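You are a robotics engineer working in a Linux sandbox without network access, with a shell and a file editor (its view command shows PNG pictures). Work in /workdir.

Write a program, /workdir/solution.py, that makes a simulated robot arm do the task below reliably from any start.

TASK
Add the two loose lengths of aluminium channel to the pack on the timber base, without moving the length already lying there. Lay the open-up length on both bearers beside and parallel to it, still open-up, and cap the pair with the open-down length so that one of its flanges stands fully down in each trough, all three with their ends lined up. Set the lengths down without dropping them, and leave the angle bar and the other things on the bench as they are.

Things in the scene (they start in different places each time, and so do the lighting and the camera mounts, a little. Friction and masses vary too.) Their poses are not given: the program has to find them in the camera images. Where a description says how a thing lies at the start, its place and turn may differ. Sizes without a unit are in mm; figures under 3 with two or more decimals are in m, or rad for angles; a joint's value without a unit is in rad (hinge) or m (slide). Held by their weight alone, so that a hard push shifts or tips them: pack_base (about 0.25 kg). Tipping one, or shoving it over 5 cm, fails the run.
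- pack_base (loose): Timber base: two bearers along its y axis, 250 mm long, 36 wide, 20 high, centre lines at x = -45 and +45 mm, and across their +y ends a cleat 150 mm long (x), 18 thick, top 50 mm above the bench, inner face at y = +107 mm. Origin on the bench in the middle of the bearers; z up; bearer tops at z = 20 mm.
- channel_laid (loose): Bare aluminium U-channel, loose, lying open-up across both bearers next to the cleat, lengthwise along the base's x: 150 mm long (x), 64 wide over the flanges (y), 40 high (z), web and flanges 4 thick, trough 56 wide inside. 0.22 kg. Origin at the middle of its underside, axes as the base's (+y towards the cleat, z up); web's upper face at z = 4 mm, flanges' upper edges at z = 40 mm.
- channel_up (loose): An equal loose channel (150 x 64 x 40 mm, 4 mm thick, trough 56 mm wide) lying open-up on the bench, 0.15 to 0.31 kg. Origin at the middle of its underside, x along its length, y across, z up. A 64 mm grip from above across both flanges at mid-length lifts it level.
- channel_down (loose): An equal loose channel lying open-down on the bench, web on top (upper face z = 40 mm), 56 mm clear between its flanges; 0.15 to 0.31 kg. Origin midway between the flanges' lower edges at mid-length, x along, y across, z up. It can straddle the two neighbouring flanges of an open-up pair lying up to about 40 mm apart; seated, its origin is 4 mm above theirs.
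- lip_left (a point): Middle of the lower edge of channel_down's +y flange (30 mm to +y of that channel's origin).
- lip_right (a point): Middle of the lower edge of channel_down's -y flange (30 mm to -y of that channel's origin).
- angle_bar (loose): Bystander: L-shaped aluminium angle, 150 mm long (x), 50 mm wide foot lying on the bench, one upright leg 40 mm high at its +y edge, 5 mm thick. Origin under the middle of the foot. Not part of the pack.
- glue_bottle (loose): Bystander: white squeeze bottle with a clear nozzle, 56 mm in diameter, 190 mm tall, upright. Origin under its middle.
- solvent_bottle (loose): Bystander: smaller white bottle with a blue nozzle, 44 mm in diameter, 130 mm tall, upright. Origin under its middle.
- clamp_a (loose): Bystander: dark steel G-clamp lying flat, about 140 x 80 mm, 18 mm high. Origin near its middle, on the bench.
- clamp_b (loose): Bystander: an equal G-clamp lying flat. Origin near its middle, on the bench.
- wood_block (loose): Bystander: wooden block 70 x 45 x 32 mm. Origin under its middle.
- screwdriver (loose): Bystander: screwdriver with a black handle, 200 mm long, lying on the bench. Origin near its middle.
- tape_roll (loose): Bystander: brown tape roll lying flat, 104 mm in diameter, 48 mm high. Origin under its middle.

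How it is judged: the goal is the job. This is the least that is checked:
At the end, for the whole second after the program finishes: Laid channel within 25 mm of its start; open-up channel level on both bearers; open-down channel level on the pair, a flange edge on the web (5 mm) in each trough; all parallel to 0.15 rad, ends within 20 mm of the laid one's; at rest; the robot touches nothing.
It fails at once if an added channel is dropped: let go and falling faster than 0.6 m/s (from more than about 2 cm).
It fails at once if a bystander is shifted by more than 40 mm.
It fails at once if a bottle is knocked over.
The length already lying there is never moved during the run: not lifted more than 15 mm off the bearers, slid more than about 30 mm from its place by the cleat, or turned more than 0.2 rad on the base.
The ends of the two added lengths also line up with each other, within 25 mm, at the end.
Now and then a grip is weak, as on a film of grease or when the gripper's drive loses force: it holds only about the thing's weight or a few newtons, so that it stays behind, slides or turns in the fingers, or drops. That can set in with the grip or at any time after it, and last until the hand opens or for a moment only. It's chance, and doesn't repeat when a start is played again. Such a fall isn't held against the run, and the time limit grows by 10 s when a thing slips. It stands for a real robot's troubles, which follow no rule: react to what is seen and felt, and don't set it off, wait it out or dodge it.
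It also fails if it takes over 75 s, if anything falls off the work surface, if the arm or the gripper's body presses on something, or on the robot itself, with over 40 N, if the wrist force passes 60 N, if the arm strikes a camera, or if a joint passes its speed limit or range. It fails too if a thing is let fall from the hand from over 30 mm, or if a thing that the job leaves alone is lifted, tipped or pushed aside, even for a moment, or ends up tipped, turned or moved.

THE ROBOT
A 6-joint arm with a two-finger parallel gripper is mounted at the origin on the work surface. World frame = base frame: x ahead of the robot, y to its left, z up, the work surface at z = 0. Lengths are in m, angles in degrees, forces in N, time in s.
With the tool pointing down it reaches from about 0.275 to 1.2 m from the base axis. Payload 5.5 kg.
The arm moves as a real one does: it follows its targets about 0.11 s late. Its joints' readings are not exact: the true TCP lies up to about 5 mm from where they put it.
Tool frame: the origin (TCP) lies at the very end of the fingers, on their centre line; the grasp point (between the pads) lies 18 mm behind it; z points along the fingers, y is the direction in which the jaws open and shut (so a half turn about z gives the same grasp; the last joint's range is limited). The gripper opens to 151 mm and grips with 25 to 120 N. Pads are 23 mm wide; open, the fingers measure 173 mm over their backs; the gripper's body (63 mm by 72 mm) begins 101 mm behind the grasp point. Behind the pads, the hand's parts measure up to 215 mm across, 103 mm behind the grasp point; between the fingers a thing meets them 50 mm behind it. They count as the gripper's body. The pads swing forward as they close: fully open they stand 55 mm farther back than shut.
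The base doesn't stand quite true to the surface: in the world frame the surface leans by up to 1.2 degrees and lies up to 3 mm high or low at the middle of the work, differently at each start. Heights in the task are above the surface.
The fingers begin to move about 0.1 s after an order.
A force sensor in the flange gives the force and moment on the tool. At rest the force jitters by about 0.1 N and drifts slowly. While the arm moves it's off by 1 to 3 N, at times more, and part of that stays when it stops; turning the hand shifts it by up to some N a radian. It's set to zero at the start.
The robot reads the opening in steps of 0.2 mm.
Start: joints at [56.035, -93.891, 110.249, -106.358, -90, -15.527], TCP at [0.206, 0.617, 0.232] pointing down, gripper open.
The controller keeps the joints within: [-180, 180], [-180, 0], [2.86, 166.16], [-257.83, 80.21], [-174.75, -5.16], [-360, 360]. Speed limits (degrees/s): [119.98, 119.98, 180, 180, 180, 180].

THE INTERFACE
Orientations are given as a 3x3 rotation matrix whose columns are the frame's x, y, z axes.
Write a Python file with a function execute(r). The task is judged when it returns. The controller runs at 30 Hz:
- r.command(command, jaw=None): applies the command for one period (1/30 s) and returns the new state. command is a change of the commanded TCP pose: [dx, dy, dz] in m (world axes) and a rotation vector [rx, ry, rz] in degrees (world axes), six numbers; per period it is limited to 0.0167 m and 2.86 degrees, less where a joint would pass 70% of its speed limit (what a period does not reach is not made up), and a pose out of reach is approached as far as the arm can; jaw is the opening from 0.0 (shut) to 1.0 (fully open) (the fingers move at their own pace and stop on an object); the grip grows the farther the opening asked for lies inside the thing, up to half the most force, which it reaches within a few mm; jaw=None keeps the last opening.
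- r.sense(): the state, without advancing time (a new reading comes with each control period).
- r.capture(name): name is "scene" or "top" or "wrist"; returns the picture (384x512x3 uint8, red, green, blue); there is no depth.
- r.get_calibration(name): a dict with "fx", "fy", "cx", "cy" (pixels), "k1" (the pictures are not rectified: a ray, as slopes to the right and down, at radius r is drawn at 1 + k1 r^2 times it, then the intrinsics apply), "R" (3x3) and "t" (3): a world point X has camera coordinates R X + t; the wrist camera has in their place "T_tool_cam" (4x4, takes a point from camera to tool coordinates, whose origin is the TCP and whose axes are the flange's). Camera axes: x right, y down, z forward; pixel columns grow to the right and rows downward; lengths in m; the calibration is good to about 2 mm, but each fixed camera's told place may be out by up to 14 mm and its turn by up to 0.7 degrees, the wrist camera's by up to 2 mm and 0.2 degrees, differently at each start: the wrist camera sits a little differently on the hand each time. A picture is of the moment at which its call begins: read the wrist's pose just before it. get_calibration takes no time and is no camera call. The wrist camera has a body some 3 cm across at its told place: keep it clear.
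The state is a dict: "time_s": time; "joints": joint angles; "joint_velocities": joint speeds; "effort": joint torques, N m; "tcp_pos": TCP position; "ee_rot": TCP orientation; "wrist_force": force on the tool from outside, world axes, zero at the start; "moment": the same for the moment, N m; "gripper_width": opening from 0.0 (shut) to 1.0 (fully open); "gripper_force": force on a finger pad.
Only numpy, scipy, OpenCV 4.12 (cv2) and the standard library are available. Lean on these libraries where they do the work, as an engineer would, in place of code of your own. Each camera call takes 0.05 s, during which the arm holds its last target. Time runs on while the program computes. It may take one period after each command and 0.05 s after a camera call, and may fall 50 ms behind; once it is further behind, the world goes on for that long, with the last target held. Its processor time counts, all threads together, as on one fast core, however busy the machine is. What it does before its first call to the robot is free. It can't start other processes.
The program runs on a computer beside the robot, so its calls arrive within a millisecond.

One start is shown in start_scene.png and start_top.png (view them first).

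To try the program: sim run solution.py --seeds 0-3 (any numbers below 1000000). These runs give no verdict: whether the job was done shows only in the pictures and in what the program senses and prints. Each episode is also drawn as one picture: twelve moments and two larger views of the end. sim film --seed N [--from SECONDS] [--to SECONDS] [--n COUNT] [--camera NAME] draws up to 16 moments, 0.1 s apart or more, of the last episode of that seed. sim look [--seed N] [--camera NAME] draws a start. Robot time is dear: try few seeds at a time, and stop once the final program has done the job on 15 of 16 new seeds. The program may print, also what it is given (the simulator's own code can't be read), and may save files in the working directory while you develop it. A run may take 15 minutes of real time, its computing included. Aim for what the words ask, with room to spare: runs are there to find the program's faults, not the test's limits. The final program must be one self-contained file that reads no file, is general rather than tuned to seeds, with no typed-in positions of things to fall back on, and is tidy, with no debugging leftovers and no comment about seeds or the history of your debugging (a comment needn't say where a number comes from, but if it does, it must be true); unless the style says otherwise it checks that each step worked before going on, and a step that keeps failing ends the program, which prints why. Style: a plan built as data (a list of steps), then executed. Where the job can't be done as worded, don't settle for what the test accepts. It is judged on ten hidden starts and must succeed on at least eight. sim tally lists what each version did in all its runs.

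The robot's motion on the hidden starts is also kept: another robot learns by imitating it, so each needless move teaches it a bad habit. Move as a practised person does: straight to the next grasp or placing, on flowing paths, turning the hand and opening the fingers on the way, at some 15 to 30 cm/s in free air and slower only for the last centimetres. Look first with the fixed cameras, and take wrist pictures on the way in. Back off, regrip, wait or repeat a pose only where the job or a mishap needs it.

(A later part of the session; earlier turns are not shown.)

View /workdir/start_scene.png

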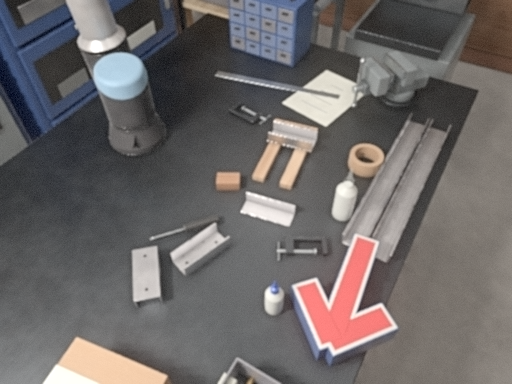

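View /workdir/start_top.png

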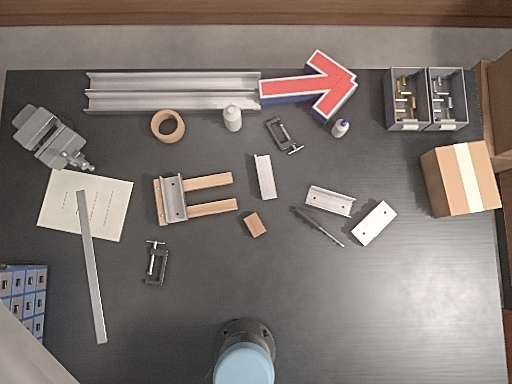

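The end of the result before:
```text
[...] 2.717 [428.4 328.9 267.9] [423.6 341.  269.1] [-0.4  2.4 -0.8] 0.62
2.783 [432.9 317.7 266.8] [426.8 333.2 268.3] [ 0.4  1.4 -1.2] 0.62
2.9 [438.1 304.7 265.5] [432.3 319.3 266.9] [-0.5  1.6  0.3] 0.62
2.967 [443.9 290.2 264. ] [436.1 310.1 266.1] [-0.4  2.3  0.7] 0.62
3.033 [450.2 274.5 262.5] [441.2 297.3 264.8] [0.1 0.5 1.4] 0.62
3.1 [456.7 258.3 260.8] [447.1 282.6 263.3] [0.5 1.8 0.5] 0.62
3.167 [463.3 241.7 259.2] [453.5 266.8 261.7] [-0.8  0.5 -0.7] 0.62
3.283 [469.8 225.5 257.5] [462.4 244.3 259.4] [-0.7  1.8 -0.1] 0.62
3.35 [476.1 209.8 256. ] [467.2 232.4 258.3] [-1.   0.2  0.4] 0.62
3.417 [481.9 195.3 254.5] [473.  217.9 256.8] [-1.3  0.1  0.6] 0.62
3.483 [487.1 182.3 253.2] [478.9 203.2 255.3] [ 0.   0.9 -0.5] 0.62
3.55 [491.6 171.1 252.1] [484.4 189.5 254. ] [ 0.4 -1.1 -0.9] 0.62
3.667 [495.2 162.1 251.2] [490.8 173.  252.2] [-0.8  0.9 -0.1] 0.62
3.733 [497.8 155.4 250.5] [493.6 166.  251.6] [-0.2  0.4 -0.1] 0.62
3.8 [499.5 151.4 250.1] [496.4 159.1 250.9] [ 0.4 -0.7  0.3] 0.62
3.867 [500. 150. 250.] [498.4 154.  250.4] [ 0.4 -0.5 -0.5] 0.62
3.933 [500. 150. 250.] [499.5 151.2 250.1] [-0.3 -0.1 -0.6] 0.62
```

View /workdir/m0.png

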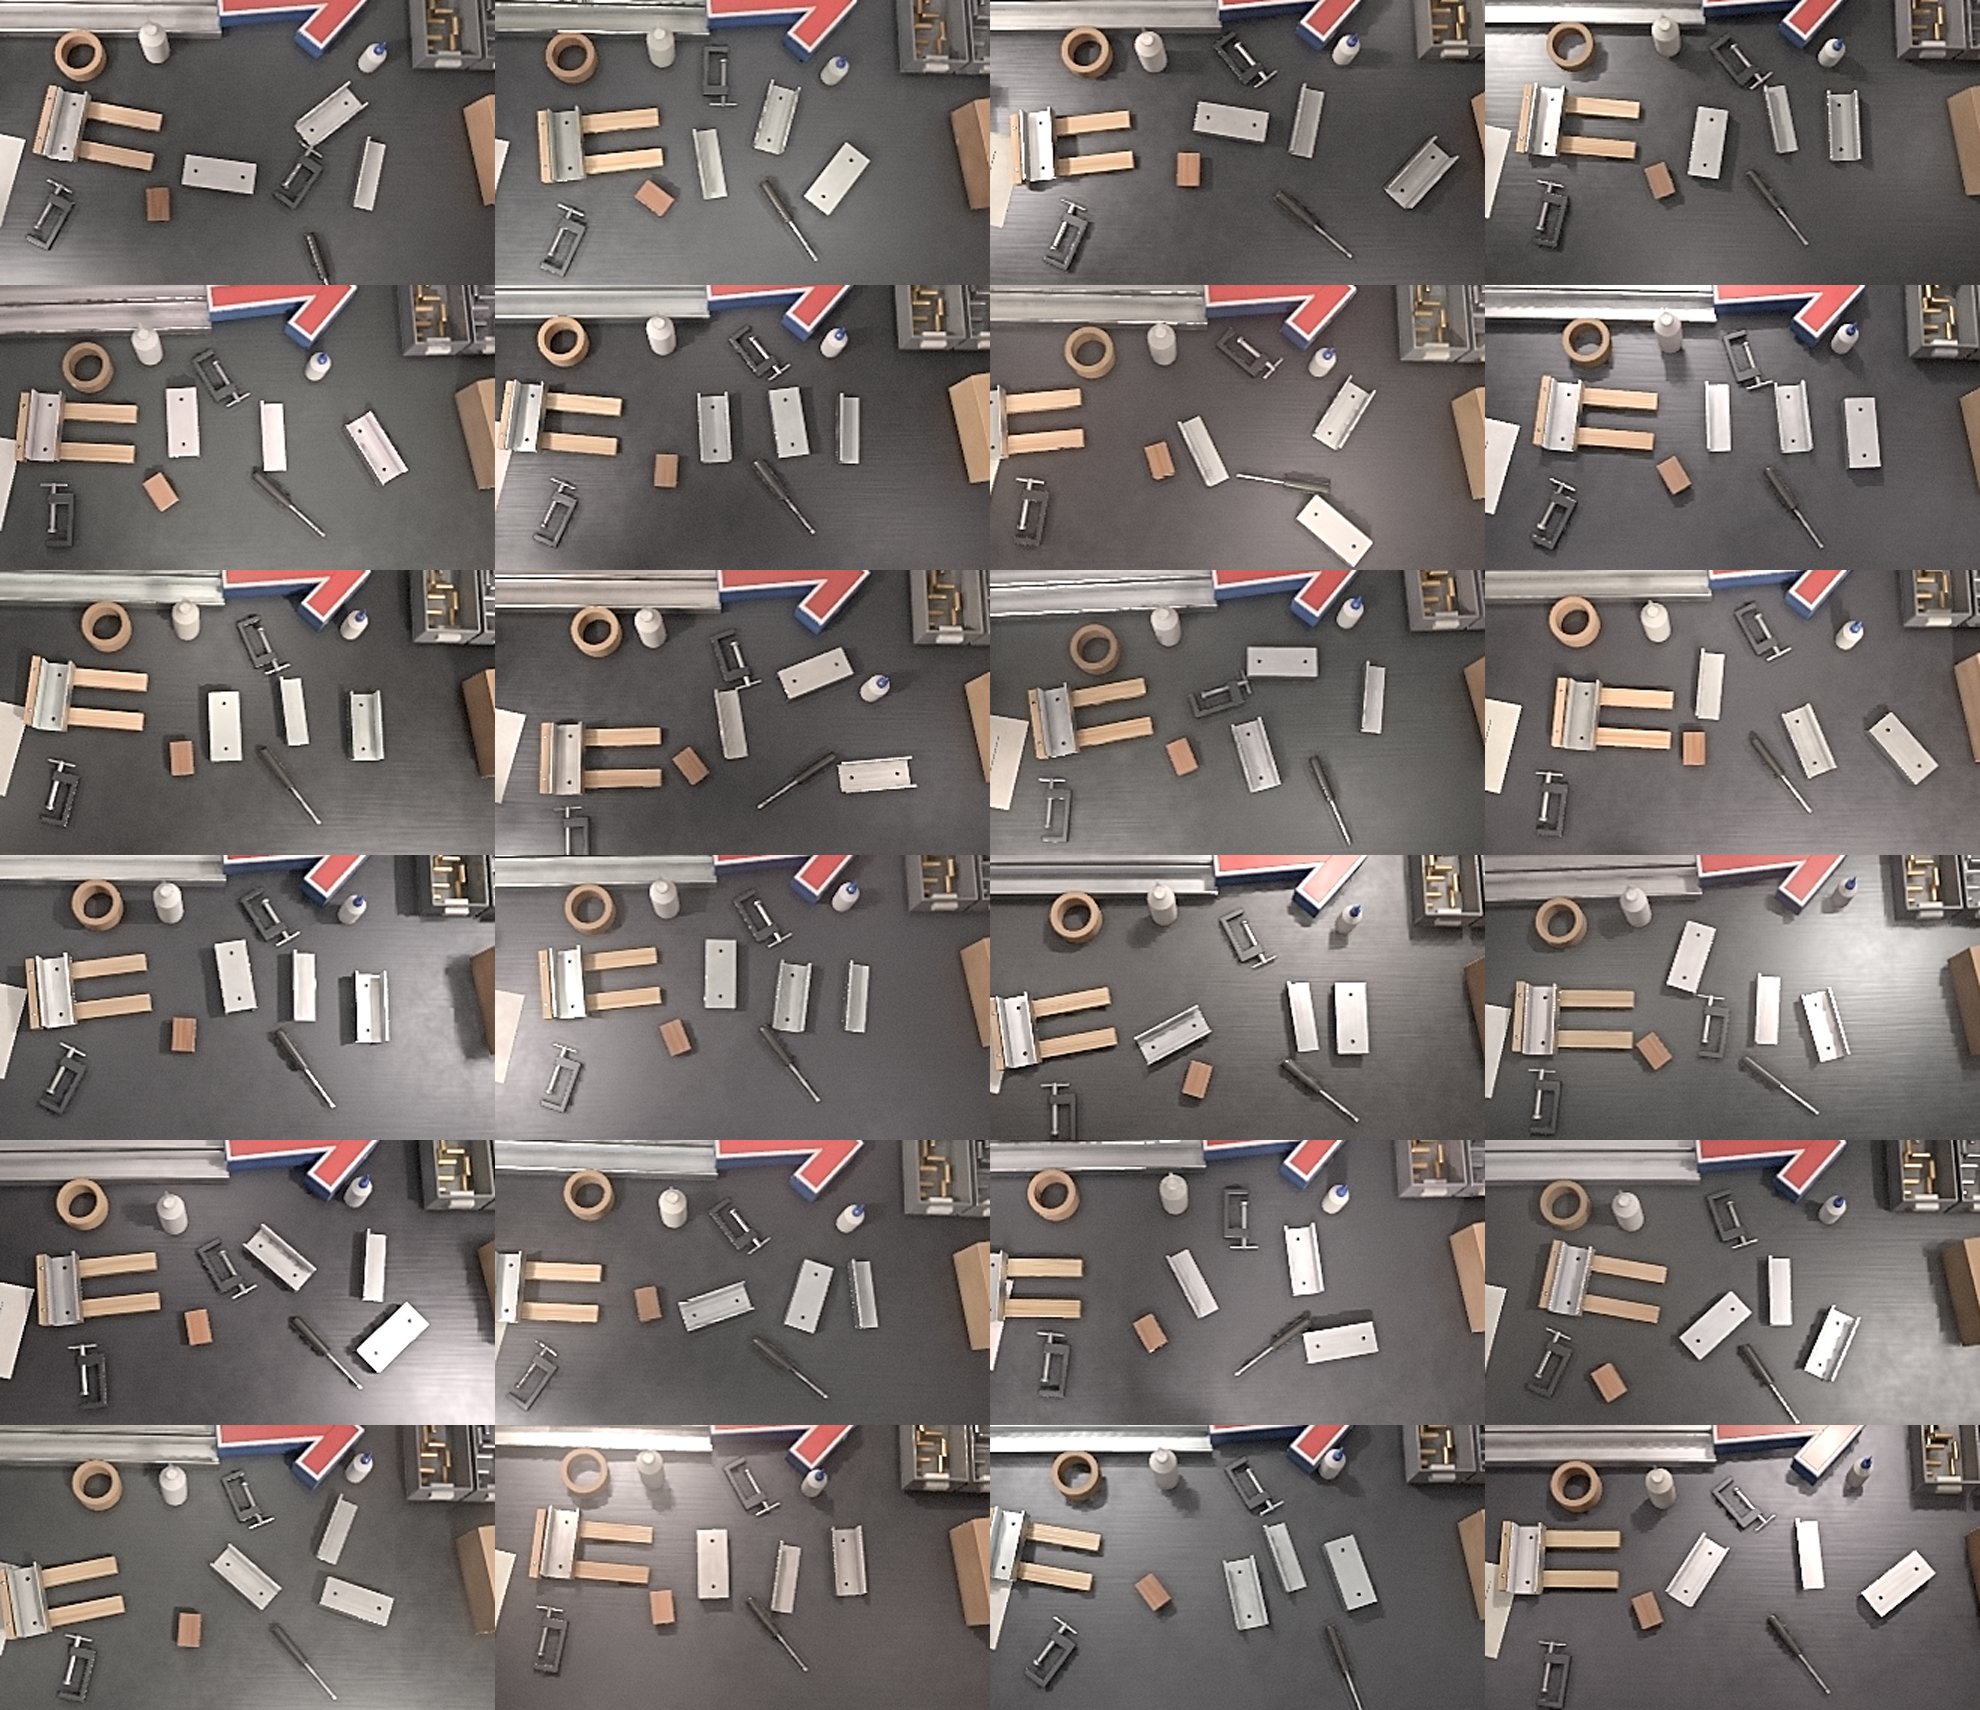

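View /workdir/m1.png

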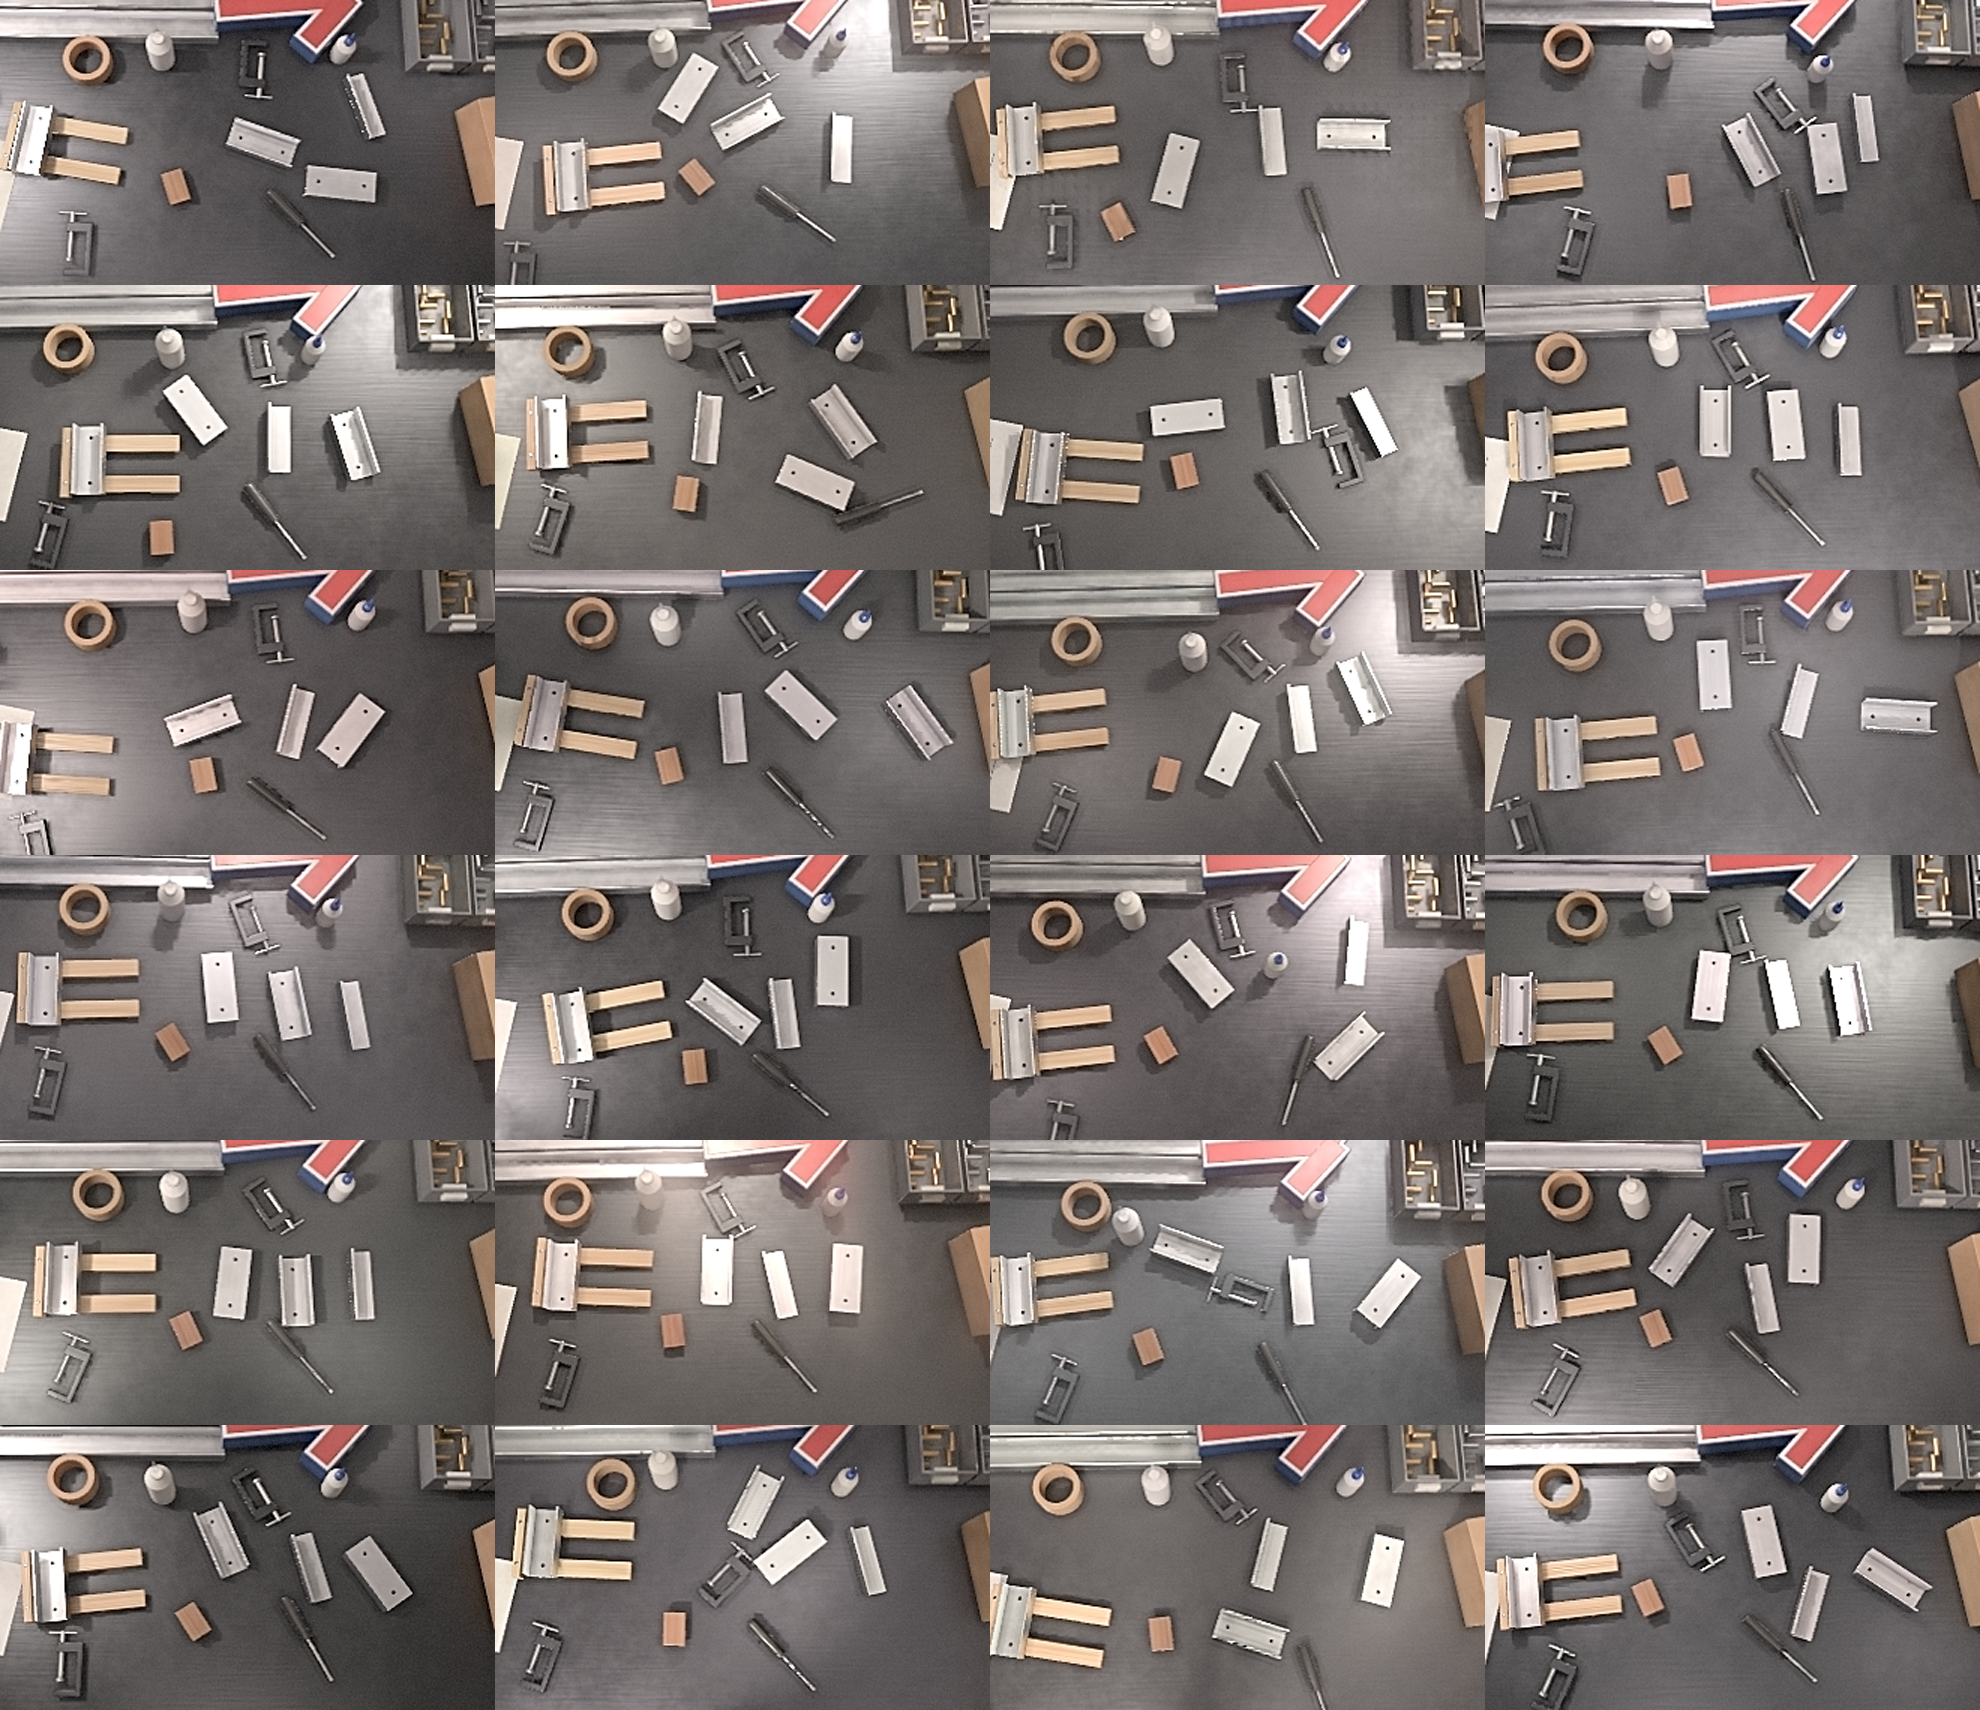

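```bash
cd /workdir; python3 -c "
import cv2,numpy as np,pickle
D=pickle.load(open('data/probe0.pk','rb'))
def z(im,x0,y0,x1,y1,f):
    a=cv2.resize((255*(im[y0:y1,x0:x1,::-1]/255.)**0.6).astype('uint8'),None,fx=f,fy=f,interpolation=cv2.INTER_CUBIC)
    for x in range((x0//20+1)*20,x1,20): cv2.putText(a,str(x),(int((x-x0+.5)*f),10),0,0.35,(0,255,255)); cv2.line(a,(int((x-x0+.5)*f),0),(int((x-x0+.5)*f),20),(0,255,255))
    for y in range((y0//20+1)*20,y1,20): cv2.putText(a,str(y),(0,int((y-y0+.5)*f)),0,0.35,(0,255,255)); cv2.line(a,(0,int((y-y0+.5)*f)),(25,int((y-y0+.5)*f)),(0,255,255))
    return a
S=D['shots']
cv2.imwrite('m.png',np.vstack([np.hstack([z(S[i][1],50,180,290,384,4) for i in p]) for p in ((11,12),(13,14))]))
cv2.imwrite('m2.png',np.hstack([z(D['top'],200,90,240,140,12),z(D['top'],350,100,390,150,12),z(D['scene'],330,160,380,235,8),z(D['scene'],240,300,290,375,8)]))
"
```

View /workdir/m.png

View /workdir/m2.png

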